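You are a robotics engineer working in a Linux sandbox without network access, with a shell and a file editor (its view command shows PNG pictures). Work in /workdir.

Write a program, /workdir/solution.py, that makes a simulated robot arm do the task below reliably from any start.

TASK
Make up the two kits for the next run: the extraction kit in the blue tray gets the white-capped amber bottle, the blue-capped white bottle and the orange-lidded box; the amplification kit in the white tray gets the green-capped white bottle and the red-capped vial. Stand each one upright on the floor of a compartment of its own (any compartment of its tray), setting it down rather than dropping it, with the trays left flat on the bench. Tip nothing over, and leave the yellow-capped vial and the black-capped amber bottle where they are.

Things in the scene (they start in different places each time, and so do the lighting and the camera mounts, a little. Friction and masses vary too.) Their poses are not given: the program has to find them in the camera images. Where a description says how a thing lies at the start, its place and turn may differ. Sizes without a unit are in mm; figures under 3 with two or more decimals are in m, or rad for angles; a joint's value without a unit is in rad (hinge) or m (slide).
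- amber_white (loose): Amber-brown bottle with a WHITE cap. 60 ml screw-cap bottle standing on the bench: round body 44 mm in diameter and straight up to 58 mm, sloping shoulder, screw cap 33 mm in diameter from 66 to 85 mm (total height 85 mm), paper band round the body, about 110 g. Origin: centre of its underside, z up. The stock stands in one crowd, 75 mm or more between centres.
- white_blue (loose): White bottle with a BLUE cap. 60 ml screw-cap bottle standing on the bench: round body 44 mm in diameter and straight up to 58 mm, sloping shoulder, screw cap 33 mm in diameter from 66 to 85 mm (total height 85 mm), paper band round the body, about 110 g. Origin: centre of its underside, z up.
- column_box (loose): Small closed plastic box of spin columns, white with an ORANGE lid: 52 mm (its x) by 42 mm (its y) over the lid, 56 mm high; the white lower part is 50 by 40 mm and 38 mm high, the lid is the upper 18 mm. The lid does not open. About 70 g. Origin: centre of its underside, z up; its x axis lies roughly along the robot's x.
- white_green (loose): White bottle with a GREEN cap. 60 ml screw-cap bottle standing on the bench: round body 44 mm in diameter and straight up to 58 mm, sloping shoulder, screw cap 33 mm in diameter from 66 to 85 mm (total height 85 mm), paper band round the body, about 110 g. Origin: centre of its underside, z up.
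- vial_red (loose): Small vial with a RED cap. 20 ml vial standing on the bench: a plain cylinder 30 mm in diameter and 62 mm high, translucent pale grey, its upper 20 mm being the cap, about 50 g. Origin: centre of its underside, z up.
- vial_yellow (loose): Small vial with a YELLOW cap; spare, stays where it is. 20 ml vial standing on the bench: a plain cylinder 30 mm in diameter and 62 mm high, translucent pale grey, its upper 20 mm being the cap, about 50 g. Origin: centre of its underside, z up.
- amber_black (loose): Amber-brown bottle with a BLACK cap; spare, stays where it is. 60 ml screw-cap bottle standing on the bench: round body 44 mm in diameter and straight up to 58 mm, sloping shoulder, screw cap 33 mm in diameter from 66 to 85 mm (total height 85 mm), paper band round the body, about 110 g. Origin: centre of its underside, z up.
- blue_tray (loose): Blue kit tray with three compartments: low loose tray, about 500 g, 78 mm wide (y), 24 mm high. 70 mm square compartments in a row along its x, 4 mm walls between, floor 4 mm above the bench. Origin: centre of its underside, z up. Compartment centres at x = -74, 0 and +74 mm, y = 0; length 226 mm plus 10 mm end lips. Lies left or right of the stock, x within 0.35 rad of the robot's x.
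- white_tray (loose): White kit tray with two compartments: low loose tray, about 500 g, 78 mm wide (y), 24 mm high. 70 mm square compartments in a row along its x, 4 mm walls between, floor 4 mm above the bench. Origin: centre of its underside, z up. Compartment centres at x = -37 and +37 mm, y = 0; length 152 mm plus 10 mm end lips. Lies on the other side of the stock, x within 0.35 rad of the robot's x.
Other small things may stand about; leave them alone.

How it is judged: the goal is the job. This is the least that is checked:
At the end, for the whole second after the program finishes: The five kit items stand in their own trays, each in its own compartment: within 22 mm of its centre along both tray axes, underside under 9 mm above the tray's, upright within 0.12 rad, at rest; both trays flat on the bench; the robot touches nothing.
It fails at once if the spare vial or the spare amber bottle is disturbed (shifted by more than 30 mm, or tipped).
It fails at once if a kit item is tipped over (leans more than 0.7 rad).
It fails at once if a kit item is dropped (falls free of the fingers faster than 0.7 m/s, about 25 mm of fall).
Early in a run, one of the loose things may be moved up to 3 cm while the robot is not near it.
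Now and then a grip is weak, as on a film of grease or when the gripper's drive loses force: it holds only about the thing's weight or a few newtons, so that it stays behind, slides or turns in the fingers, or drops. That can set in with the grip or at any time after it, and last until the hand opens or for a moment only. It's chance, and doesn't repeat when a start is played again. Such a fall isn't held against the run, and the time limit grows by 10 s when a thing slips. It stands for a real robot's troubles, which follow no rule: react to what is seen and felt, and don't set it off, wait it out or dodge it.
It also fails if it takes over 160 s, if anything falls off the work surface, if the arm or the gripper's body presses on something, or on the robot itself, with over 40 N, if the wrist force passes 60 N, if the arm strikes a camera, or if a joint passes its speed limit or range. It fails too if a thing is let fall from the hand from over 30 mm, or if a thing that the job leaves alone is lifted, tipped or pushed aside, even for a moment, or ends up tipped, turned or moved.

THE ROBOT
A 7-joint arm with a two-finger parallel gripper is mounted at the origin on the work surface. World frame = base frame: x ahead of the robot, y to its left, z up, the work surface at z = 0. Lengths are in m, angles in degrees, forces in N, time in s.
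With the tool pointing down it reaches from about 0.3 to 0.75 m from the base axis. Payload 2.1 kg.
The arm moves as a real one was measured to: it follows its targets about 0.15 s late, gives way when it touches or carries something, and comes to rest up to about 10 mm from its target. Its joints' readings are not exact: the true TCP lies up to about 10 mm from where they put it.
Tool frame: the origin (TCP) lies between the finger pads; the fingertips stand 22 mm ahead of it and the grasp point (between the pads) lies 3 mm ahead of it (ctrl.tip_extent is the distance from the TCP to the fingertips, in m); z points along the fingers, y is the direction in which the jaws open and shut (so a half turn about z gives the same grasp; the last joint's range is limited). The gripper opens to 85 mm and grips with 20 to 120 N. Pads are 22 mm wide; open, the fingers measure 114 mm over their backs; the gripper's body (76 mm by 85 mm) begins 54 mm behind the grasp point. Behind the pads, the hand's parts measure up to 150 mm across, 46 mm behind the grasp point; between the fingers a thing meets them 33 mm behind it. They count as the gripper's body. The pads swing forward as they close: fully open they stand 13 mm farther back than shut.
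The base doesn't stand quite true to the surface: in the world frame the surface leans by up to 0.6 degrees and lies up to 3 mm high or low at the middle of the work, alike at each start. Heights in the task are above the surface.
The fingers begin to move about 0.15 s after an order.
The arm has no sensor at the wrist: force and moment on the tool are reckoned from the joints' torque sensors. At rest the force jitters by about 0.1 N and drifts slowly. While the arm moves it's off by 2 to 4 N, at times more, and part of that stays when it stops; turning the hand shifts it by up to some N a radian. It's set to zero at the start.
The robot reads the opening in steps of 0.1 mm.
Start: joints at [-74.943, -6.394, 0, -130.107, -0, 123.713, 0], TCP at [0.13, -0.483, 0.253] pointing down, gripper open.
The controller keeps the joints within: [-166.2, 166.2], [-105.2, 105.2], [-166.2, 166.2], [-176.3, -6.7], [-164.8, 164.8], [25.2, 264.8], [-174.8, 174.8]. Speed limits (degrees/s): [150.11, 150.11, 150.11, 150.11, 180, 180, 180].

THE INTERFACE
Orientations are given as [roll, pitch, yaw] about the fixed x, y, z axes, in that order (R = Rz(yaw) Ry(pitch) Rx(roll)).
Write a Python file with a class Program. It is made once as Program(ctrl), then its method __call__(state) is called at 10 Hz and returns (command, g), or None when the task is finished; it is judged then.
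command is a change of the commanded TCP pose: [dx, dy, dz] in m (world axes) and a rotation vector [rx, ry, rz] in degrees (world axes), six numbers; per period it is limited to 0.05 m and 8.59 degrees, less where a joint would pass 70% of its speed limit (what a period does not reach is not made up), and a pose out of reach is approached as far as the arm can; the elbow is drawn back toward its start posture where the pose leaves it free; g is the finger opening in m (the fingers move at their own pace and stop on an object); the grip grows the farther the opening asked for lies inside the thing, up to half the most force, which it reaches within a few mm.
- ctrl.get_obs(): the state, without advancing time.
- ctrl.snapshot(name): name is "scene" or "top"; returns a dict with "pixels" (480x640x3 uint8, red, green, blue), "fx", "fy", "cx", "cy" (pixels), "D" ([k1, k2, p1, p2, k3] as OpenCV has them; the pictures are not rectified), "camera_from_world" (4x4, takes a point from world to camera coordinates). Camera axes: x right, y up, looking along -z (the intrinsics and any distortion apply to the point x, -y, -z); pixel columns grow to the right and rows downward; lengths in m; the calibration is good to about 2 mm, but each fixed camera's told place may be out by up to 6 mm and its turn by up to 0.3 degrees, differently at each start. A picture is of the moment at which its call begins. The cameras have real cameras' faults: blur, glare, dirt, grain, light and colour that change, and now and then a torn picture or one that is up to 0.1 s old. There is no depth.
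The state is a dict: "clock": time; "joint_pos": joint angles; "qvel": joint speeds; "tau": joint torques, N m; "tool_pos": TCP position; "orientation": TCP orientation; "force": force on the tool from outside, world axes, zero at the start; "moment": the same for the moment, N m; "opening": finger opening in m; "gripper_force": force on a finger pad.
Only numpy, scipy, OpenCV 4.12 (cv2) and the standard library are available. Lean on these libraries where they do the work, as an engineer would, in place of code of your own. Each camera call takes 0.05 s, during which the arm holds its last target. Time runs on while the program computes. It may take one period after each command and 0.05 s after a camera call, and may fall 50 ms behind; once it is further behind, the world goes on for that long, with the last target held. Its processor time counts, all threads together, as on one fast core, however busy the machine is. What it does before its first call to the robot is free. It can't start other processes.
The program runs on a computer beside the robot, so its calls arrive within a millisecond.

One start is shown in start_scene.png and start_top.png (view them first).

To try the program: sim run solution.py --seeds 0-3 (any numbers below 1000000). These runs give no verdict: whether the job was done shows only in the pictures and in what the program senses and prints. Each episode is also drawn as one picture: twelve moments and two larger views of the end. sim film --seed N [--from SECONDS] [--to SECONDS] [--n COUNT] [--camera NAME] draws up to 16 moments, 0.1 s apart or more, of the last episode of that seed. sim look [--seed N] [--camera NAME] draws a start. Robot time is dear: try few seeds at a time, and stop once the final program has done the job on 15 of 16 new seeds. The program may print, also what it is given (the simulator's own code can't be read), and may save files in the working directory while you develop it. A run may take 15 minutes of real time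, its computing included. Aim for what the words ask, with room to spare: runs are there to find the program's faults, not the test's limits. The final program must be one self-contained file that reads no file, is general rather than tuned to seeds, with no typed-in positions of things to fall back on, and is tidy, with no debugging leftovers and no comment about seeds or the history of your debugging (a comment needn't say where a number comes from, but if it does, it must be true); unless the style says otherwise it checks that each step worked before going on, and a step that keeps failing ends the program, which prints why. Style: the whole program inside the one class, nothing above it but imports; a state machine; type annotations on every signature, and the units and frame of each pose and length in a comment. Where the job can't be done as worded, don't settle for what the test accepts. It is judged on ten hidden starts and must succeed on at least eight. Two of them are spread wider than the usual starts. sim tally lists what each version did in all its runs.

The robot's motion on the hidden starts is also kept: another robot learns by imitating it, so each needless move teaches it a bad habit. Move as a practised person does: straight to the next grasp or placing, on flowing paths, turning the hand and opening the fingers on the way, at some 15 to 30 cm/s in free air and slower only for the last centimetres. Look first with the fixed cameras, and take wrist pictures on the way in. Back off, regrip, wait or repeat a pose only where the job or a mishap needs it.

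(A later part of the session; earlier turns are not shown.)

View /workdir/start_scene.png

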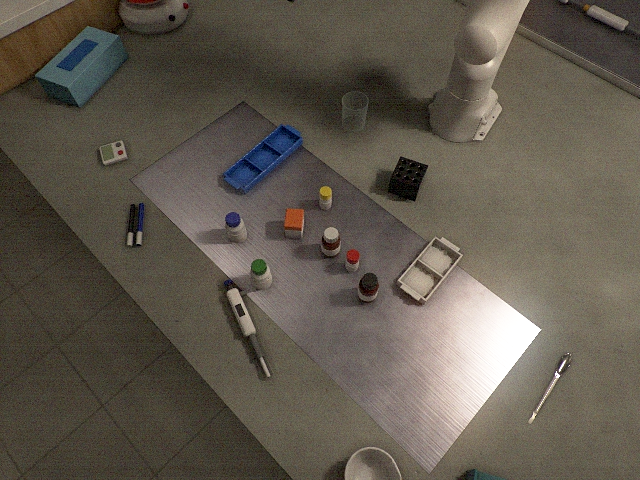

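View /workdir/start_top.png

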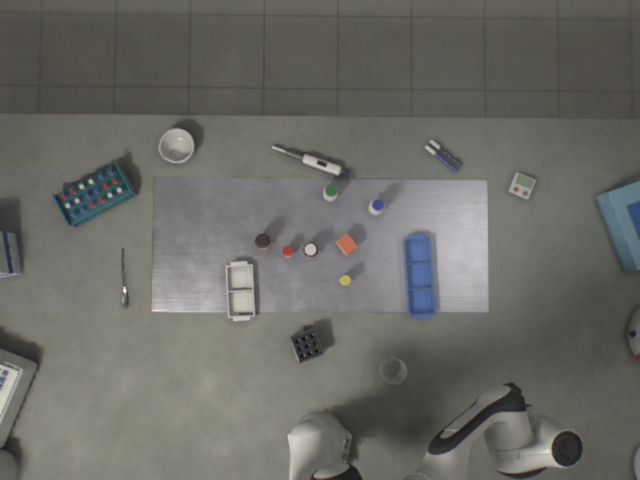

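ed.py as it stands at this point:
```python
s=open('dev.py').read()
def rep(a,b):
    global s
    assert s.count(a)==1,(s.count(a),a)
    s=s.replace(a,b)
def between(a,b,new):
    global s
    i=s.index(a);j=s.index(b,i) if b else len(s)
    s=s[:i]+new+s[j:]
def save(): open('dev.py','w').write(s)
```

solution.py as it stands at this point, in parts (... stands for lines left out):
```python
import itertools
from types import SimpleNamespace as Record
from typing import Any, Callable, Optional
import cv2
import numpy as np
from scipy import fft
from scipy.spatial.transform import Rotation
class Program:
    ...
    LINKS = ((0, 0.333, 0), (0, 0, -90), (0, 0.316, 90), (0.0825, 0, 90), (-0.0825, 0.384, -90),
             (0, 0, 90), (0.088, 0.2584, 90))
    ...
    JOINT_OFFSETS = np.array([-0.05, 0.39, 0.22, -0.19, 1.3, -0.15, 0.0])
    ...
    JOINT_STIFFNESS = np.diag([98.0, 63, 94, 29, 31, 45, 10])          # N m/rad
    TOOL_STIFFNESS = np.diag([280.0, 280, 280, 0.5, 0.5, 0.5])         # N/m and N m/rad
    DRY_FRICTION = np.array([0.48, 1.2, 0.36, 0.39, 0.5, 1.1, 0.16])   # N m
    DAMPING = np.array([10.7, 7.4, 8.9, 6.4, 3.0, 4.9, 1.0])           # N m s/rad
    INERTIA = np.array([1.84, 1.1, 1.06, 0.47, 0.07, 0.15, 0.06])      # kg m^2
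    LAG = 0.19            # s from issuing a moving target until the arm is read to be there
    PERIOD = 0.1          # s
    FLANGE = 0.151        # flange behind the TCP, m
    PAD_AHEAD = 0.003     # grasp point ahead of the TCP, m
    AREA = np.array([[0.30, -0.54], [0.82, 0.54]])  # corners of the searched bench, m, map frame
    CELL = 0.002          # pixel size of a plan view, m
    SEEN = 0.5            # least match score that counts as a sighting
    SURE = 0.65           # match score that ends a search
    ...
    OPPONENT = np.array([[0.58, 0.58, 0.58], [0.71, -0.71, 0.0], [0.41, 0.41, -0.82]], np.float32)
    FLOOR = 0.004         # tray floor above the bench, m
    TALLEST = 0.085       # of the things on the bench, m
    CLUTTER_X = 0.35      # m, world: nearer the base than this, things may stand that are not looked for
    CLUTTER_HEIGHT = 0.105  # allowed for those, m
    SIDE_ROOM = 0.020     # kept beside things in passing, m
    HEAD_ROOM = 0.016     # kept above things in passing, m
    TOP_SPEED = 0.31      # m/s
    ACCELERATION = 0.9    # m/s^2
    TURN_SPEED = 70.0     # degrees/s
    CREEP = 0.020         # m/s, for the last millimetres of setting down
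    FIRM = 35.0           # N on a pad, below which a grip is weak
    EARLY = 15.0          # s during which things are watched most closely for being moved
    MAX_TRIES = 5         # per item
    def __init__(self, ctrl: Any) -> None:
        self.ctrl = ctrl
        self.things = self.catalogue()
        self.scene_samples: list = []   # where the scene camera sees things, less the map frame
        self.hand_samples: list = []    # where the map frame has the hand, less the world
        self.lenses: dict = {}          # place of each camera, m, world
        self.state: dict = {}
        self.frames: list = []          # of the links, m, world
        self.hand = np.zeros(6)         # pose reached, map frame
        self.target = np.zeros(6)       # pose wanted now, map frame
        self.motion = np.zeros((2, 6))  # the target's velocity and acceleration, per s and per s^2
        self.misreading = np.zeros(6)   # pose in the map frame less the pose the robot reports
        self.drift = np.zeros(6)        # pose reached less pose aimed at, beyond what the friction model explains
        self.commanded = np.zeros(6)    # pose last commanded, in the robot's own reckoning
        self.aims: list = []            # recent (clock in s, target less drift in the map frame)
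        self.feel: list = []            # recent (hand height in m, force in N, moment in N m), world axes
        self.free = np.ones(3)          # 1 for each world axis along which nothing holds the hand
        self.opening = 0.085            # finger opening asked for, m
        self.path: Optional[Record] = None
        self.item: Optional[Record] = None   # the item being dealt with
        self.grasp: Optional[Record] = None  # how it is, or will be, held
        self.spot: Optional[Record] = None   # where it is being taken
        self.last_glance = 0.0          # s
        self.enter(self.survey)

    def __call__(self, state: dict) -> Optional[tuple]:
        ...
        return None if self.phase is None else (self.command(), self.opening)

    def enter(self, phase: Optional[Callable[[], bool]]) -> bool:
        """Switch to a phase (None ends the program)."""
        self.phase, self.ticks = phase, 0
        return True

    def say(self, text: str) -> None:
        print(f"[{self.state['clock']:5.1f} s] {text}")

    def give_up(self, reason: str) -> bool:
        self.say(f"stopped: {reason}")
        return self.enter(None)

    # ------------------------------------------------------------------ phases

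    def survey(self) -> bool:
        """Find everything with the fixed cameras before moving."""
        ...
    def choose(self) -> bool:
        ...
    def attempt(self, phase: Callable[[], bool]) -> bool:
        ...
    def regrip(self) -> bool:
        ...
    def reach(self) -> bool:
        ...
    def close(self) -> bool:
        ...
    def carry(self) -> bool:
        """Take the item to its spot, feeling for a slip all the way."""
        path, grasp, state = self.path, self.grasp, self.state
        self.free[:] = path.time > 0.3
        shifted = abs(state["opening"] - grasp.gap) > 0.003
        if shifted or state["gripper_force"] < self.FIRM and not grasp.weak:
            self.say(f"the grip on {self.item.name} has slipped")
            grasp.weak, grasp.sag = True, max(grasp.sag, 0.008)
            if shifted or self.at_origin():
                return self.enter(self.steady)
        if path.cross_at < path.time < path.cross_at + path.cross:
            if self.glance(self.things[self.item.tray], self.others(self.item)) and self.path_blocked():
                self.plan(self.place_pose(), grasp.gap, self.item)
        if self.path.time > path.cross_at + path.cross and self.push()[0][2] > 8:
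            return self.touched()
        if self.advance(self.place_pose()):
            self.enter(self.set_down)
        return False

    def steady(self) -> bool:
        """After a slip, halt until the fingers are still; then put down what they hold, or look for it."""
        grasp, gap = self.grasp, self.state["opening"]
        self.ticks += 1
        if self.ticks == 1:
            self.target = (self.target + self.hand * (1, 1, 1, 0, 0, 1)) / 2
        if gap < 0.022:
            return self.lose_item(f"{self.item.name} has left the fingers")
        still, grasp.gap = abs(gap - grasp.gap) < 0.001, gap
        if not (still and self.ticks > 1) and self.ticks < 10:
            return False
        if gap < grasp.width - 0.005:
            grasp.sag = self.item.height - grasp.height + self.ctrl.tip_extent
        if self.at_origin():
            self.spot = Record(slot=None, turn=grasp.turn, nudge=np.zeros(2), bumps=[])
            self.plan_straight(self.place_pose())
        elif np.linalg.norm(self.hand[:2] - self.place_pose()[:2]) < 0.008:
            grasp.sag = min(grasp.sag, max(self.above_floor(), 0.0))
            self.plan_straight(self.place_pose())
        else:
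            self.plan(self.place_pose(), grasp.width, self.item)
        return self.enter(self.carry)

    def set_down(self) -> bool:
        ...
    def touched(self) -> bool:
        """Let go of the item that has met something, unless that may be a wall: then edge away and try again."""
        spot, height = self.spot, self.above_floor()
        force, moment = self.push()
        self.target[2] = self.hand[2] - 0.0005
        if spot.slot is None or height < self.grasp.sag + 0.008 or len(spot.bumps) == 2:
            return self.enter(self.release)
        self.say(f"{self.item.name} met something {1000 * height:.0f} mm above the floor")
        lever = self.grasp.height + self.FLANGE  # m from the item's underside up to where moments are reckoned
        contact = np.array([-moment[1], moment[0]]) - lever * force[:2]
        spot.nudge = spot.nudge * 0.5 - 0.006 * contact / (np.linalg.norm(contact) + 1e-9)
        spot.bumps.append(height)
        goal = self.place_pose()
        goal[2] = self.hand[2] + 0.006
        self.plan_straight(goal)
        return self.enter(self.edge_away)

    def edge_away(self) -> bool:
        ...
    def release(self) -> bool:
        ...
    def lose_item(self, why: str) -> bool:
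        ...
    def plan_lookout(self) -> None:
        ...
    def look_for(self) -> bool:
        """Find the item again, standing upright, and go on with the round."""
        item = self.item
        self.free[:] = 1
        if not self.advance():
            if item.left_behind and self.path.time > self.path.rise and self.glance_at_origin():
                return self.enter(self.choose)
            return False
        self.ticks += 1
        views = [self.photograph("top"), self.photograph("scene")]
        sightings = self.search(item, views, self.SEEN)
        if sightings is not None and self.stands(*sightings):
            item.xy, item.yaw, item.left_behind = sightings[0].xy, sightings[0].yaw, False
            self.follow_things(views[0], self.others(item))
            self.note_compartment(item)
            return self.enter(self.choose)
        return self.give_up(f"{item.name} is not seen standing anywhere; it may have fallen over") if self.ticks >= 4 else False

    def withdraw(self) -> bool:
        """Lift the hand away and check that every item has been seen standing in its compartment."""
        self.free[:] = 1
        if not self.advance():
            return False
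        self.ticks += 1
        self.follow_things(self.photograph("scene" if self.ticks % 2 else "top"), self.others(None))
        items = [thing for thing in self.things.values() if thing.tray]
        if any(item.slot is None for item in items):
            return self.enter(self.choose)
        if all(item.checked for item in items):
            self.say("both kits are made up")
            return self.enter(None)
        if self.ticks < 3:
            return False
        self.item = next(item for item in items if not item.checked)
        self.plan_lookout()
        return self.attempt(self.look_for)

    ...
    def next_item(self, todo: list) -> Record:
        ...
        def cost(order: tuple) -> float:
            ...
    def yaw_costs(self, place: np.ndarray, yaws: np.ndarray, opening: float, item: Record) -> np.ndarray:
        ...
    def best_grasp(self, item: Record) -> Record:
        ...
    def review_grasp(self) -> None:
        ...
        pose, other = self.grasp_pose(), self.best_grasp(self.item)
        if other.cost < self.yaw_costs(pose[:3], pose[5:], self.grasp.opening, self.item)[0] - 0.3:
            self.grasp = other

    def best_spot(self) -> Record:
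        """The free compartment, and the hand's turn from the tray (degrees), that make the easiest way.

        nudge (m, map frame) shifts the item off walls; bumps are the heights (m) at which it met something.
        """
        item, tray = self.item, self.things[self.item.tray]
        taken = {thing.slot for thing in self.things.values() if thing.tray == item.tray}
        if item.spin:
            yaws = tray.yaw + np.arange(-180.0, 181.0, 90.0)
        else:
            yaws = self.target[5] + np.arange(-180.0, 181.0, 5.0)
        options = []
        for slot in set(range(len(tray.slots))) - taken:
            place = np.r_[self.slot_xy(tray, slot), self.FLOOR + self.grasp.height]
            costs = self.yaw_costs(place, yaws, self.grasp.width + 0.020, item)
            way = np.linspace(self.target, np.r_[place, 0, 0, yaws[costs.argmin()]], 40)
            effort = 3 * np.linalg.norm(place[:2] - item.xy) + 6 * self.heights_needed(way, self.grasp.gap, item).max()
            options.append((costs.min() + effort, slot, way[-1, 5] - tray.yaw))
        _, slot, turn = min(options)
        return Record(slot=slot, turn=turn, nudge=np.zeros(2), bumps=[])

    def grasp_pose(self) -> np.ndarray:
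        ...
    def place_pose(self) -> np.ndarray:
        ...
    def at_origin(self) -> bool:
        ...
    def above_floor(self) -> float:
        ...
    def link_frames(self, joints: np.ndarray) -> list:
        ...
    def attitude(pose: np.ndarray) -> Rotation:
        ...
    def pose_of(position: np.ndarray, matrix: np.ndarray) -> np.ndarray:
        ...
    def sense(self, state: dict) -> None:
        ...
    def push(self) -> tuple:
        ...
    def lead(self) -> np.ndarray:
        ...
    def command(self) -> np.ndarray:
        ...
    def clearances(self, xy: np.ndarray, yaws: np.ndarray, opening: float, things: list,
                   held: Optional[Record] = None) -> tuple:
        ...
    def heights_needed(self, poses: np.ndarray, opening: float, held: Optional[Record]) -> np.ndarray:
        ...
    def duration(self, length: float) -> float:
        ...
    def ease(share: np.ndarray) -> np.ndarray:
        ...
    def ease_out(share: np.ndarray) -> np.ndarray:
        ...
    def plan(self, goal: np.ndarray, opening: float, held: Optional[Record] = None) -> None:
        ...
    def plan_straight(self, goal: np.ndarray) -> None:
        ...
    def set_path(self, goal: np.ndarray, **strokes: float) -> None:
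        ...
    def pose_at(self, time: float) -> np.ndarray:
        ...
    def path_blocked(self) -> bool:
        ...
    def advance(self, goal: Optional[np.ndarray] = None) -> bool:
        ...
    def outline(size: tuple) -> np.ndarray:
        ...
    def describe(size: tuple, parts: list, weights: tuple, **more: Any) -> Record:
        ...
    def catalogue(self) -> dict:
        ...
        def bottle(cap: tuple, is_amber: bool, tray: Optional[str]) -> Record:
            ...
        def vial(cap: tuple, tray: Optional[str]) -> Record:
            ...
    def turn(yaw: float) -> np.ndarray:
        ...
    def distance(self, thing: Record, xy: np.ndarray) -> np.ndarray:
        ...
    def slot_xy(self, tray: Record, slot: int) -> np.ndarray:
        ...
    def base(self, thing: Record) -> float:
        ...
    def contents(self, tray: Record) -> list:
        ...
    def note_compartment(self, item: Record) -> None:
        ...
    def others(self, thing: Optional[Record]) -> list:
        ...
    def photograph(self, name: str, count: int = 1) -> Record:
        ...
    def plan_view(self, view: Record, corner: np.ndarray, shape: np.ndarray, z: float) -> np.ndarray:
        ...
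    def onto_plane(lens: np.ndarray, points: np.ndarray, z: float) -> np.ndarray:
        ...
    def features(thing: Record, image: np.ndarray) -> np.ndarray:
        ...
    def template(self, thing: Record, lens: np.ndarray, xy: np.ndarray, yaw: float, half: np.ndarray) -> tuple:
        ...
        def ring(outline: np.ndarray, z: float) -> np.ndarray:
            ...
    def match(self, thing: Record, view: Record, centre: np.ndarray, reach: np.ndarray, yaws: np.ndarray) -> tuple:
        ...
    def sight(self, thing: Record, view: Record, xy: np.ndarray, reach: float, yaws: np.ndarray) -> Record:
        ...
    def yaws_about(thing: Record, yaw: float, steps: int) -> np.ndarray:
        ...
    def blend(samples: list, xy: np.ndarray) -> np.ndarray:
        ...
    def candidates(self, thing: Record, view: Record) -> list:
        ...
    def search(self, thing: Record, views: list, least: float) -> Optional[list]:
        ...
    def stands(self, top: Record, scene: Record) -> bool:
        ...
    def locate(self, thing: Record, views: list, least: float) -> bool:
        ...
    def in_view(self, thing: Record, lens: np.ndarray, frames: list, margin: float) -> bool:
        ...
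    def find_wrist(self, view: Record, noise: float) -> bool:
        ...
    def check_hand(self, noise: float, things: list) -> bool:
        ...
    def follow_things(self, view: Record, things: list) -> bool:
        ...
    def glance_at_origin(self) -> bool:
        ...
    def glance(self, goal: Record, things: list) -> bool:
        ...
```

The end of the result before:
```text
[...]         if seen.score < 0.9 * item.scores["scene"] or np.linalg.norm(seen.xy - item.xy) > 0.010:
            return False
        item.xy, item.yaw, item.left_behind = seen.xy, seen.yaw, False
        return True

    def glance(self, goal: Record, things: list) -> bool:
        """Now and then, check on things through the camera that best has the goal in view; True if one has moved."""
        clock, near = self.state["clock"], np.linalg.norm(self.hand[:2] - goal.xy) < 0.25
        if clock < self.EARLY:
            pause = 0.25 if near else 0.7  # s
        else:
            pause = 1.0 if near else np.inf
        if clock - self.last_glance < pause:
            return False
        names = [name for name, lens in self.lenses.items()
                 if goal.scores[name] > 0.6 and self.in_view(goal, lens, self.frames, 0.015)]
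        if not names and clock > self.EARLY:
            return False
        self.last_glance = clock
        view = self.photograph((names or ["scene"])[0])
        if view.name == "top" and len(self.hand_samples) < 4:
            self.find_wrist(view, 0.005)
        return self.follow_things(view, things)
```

```bash
cd /workdir && cat > e8.py <<'EOF'
from ed import *
rep('''        path, grasp, state = self.path, self.grasp, self.state
        self.free[:] = path.time > 0.3
''','''        grasp, state = self.grasp, self.state
        self.free[:] = self.path.time > 0.3
''')
rep('''        if path.cross_at < path.time < path.cross_at + path.cross:
            if self.glance(self.things[self.item.tray], self.others(self.item)) and self.path_blocked():
                self.plan(self.place_pose(), grasp.gap, self.item)
        if self.path.time > path.cross_at + path.cross and self.push()[0][2] > 8:
            return self.touched()
''','''        crossing = self.path.time - self.path.cross_at  # s since the crossing began
        if crossing > self.path.cross:
            if self.push()[0][2] > 8:
                return self.touched()
        elif crossing > 0 and self.glance(self.things[self.item.tray], self.others(self.item)) and self.path_blocked():
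            self.plan(self.place_pose(), grasp.gap, self.item)
''')
rep('nudge=np.zeros(2), bumps=[])\n            self.plan_straight','nudge=np.zeros(2), bumps=0)\n            self.plan_straight')
rep('nudge=np.zeros(2), bumps=[])','nudge=np.zeros(2), bumps=0)')
rep('len(spot.bumps) == 2','spot.bumps == 2')
rep('spot.bumps.append(height)','spot.bumps += 1')
rep('bumps are the heights (m) at which it met something.','bumps counts how often it has met one.')
rep('''    def say(self, text: str) -> None:
''','''    def say(self, text: str) -> None:
        """Print a line with the time."""
''')
rep('''    def give_up(self, reason: str) -> bool:
''','''    def give_up(self, reason: str) -> bool:
        """End the program, saying why."""
''')
rep('''        return self.give_up(f"{item.name} is not seen standing anywhere; it may have fallen over") if self.ticks >= 4 else False
''','''        if self.ticks < 4:
            return False
        return self.give_up(f"{item.name} is not seen standing anywhere; it may have fallen over")
''')
rep('''        self.item = next(item for item in items if not item.checked)
''','''        self.item = next(item for item in items if not item.checked)
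        self.item.left_behind = False
''')
rep('''        self.last_glance = 0.0          # s
        self.enter(self.survey)
''','''        self.last_glance = 0.0          # s
        self.phase: Optional[Callable[[], bool]] = self.survey
        self.ticks = 0                  # counted by the current phase
''')
save()
EOF
python3 e8.py && grep -v '# DBG' dev.py > solution.py && python3 -m py_compile solution.py && (python3 -m pyflakes solution.py; awk 'length>120{print FNR": "length}' solution.py; grep -n 'DBG' dev.py | cut -c1-170); sim run solution.py --seeds 100-103
```

```text
82:        self.log = []; self.pics = []  # DBG
89:        self.log.append((state, self.phase.__name__ if self.phase else None, self.item.name if self.item else None, self.hand.copy(), self.target.copy(), self.drift.co
90:        if self.phase is None: __import__('pickle').dump((self.log, self.pics, self.hand_samples), open('/workdir/data/r_%s.pkl' % self.tag, 'wb'))  # DBG
112:        self.tag = '%04d' % (abs(views[0].lens[0] * 1e6) % 10000); self.say('tag ' + self.tag)  # DBG
132:        self.say(f"-> {self.item.name} {self.item.xy.round(3)} yaw {self.path.goal[5]:.0f} open {self.grasp.opening:.3f} cost {self.grasp.cost:.2f} cruise {self.path.
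168:            self.say(f"  close err {np.round((self.hand - goal) * [1e3, 1e3, 1e3, 1, 1, 1], 1)} late {path.time - path.end:.2f}")  # DBG
187:            self.say(f"  grip {grasp.gap:.4f} force {state['gripper_force']:.1f} ticks {self.ticks} err {np.round((self.hand - self.grasp_pose()) * [1e3, 1e3, 1e3, 1,
190:            self.say(f"  slot {self.spot.slot} yaw {self.path.goal[5]:.0f} cruise {self.path.cruise:.3f}")  # DBG
207:            self.say(f"  SLIP {state['opening']:.4f} {state['gripper_force']:.1f} at {self.hand.round(3)} t {path.time:.1f}/{path.end:.1f}")  # DBG
216:        if self.hand[2] - grasp.height < 0.026 and path.time > path.fall_at and not hasattr(path, 'said'): path.said = 1; self.say(f"  rim err {np.round((self.hand - 
227:        self.say(f"  steady {gap:.4f} {self.state['gripper_force']:.1f} {self.hand.round(3)}")  # DBG
265:        self.say(f"  touch {self.phase.__name__} {self.ticks} dz {1e3 * height:.1f} push {force[2]:.1f} err {np.round((self.hand - self.place_pose()) * [1e3, 1e3, 1e3
296:        item.rel = self.hand.copy()  # DBG
332:            self.say(f"  found {item.name} {item.xy.round(3)} {item.scores}")  # DBG
518:        self.log[-1] += (self.commanded, clock)  # DBG
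751:        st0 = self.ctrl.get_obs()  # DBG
754:        if len(self.pics) < 90: self.pics.append(dict(shot, name=name, st=st0, phase=self.phase.__name__, things={k: (t.xy, t.yaw) for k, t in self.things.items()})) 
955:        if 1: self.say(f"  wrist {self.phase.__name__} {np.round((seen.xy - centre[:2]) * 1e3, 1)} score {seen.score:.2f} was {np.round(self.blend(self.hand_samples, 
984:            if unchecked: self.say(f"  check {thing.name} {view.name} {here.score:.2f} off {np.round((here.xy - self.slot_xy(self.things[thing.tray], thing.slot)) @ s
997:                self.say(f"  unseen {thing.name} {view.name} {here.score:.2f} {seen.score:.2f}/{thing.scores[view.name]:.2f}")  # DBG
1003:                self.say(f"  {view.name} {seen.score:.2f} dyaw {seen.yaw - thing.yaw:.1f} hand dist {np.linalg.norm(self.hand[:2] - thing.xy):.2f}")  # DBG
1017:        self.say(f"  origin {seen.score:.2f}/{item.scores['scene']:.2f} {np.round(1e3 * (seen.xy - item.xy), 1)}")  # DBG
seed 100: ran (32.91 s, 0.91 s of it while the program computed)
  peaks (forces smoothed over 0.04 s; joint_speed as a share of its limit): {'wrist_N': 9.19, 'joint_speed': 0.19}
  printed:
    [  2.6 s] white_green is 21 mm from where it was
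    [ 31.6 s] both kits are made up
seed 101: ran (39.12 s, 1.12 s of it while the program computed)
  peaks (forces smoothed over 0.04 s; joint_speed as a share of its limit): {'wrist_N': 8.89, 'joint_speed': 0.25}
  printed:
    [  3.6 s] white_blue is 29 mm from where it was
    [ 18.1 s] the grip on white_green has slipped
    [ 21.3 s] the grip on white_green has slipped
    [ 37.8 s] both kits are made up
seed 102: ran (35.32 s, 1.57 s of it while the program computed)
  peaks (forces smoothed over 0.04 s; joint_speed as a share of its limit): {'wrist_N': 8.05, 'joint_speed': 0.38}
  printed:
    [  4.2 s] amber_white is 22 mm from where it was
    [ 34.0 s] both kits are made up
seed 103: ran (41.53 s, 1.38 s of it while the program computed)
  peaks (forces smoothed over 0.04 s; joint_speed as a share of its limit): {'wrist_N': 10.16, 'joint_speed': 0.36}
  printed:
    [  4.5 s] vial_red is 26 mm from where it was
    [ 33.2 s] the grip on white_blue has slipped
    [ 40.2 s] both kits are made up
seed 100 drawn, picture: /workdir/pics/film_55_100.png
seed 101 drawn, picture: /workdir/pics/film_55_101.png
seed 102 drawn, picture: /workdir/pics/film_55_102.png
seed 103 drawn, picture: /workdir/pics/film_55_103.png
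4 run
```

View /workdir/pics/film_55_100.png

View /workdir/pics/film_55_101.png

View /workdir/pics/film_55_102.png

View /workdir/pics/film_55_103.png

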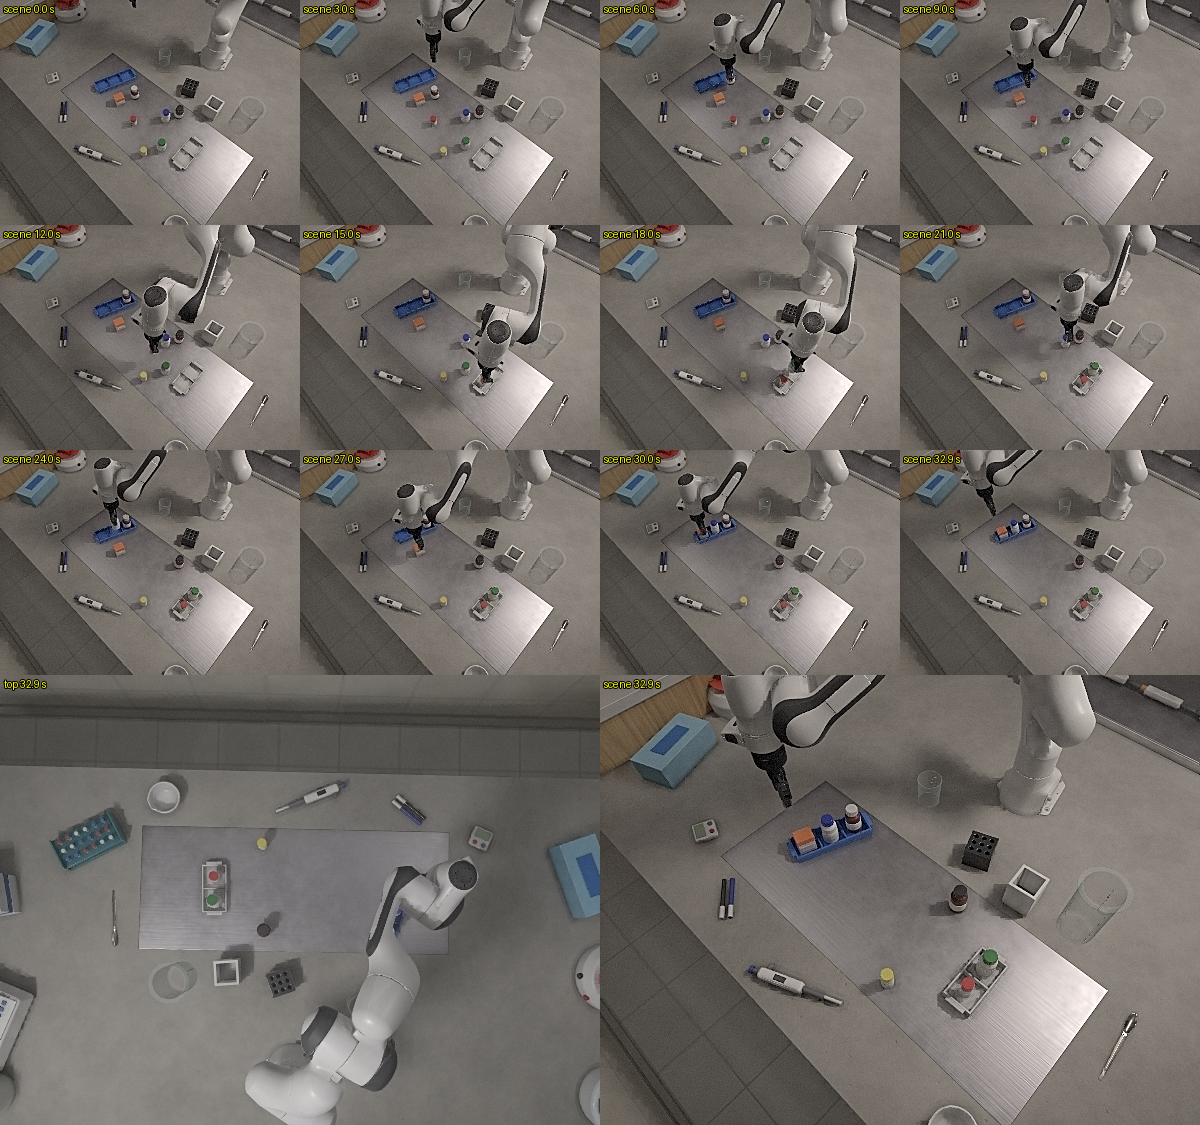

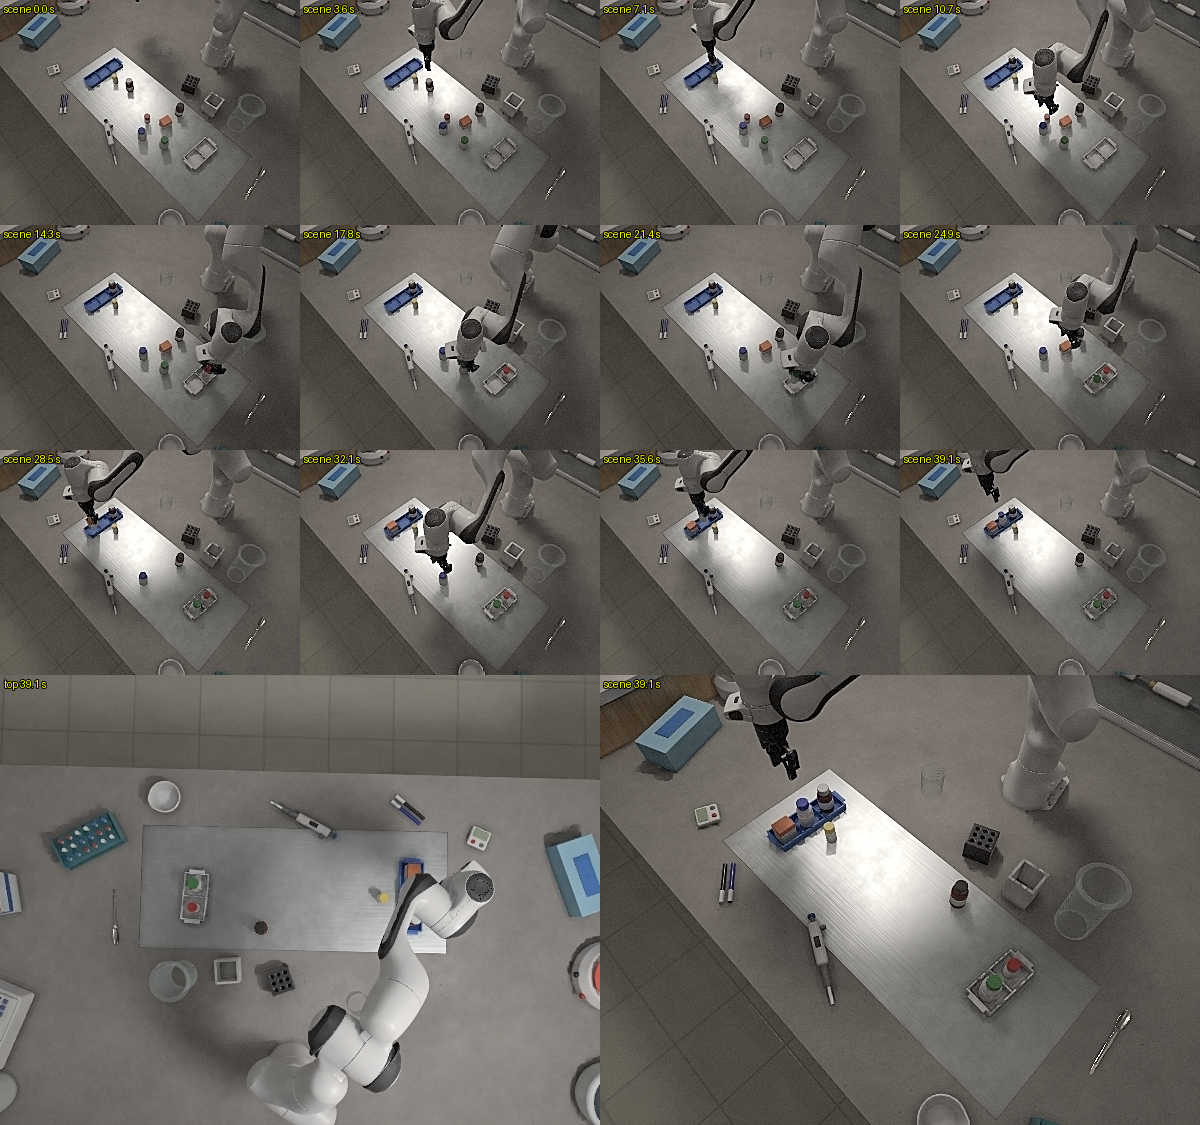

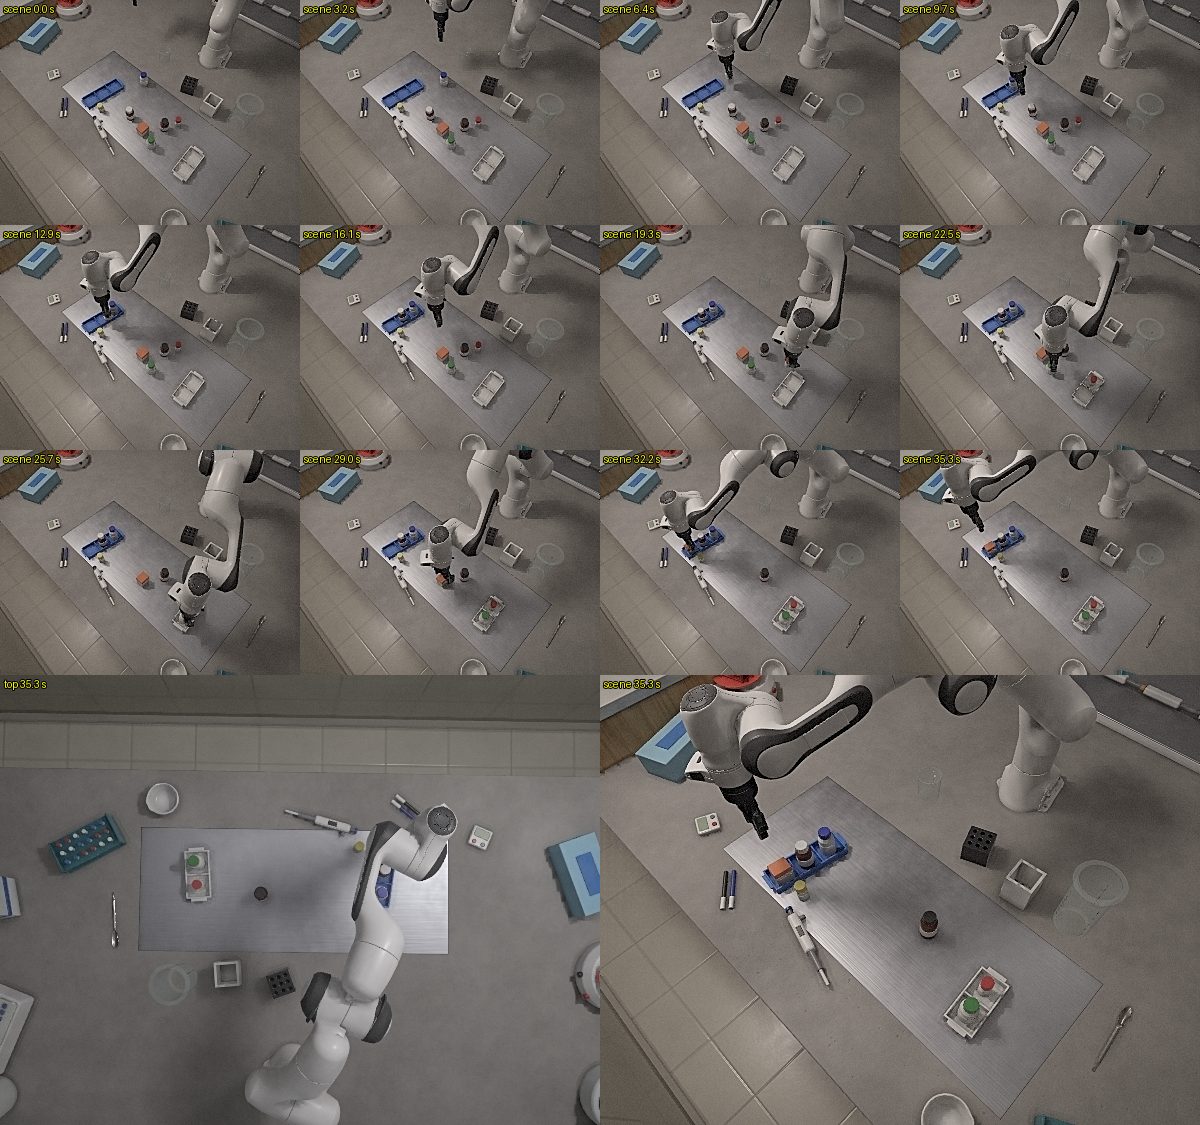

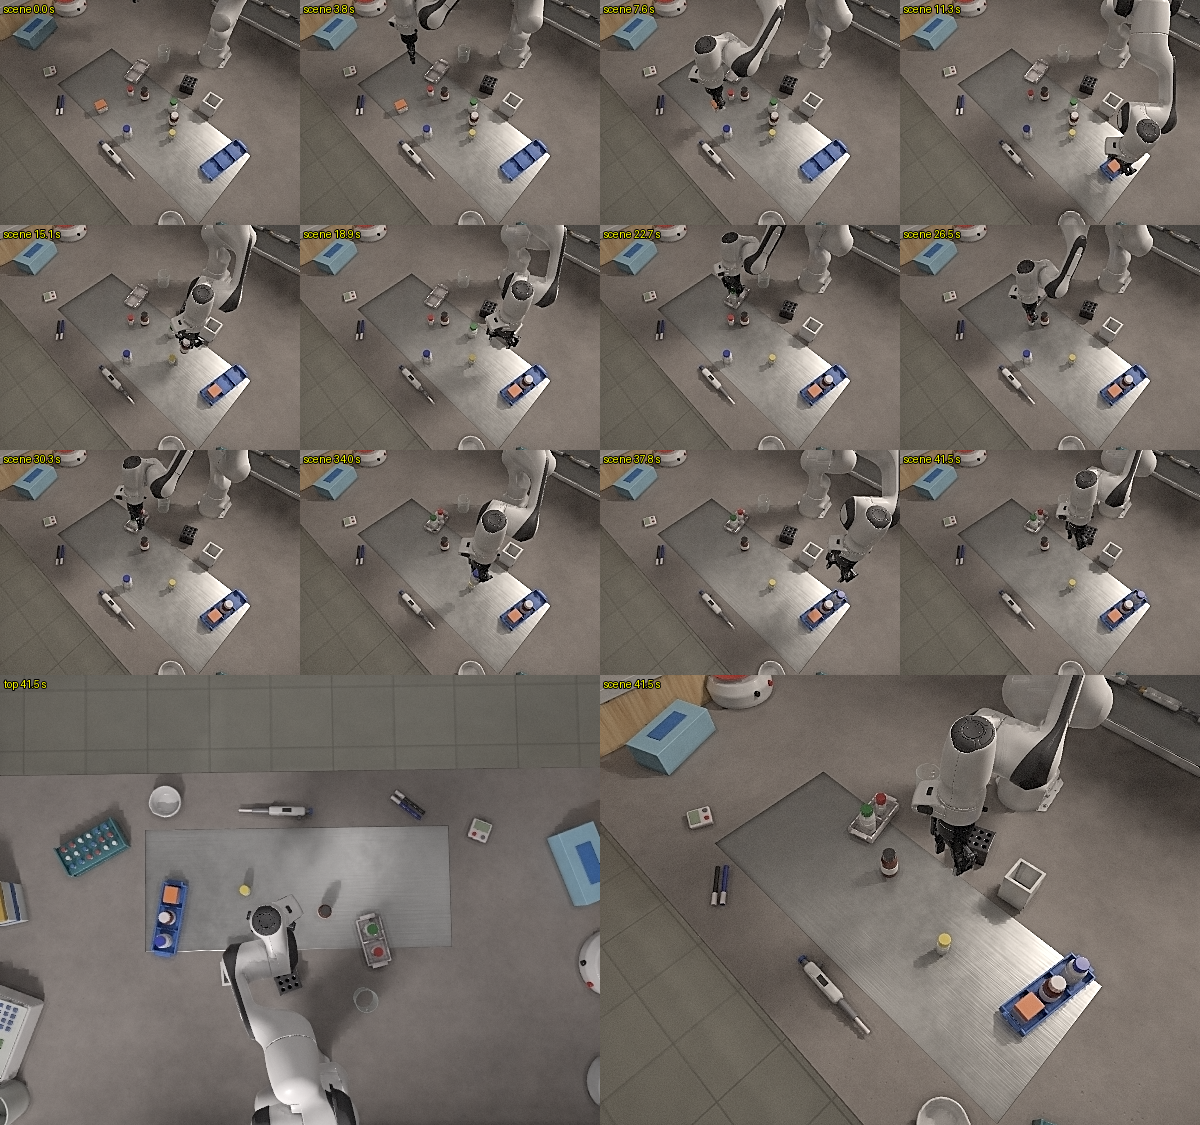

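```bash
cd /workdir && sim run solution.py --seeds 104-107
```

```text
seed 104: ran (39.75 s, 1.25 s of it while the program computed)
  peaks (forces smoothed over 0.04 s; joint_speed as a share of its limit): {'wrist_N': 8.51, 'joint_speed': 0.3}
  printed:
    [  4.5 s] white_green is 22 mm from where it was
    [ 13.3 s] the grip on column_box has slipped
    [ 38.4 s] both kits are made up
seed 105: ran (37.89 s, 0.59 s of it while the program computed)
  peaks (forces smoothed over 0.04 s; joint_speed as a share of its limit): {'wrist_N': 10.7, 'joint_speed': 0.25}
  printed:
    [  2.9 s] white_tray is 16 mm from where it was
    [ 36.5 s] both kits are made up
seed 106: ran (39.76 s, 0.86 s of it while the program computed)
  peaks (forces smoothed over 0.04 s; joint_speed as a share of its limit): {'wrist_N': 8.34, 'joint_speed': 0.2}
  printed:
    [  4.8 s] white_green is 24 mm from where it was
    [ 38.4 s] both kits are made up
seed 107: ran (37.81 s, 1.21 s of it while the program computed)
  peaks (forces smoothed over 0.04 s; joint_speed as a share of its limit): {'wrist_N': 8.47, 'joint_speed': 0.36}
  printed:
    [  4.6 s] blue_tray is 21 mm from where it was
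    [ 36.5 s] both kits are made up
seed 104 drawn, picture: /workdir/pics/film_59_104.png
seed 105 drawn, picture: /workdir/pics/film_59_105.png
seed 106 drawn, picture: /workdir/pics/film_59_106.png
seed 107 drawn, picture: /workdir/pics/film_59_107.png
4 run
```

View /workdir/pics/film_59_104.png

View /workdir/pics/film_59_105.png

View /workdir/pics/film_59_106.png

View /workdir/pics/film_59_107.png

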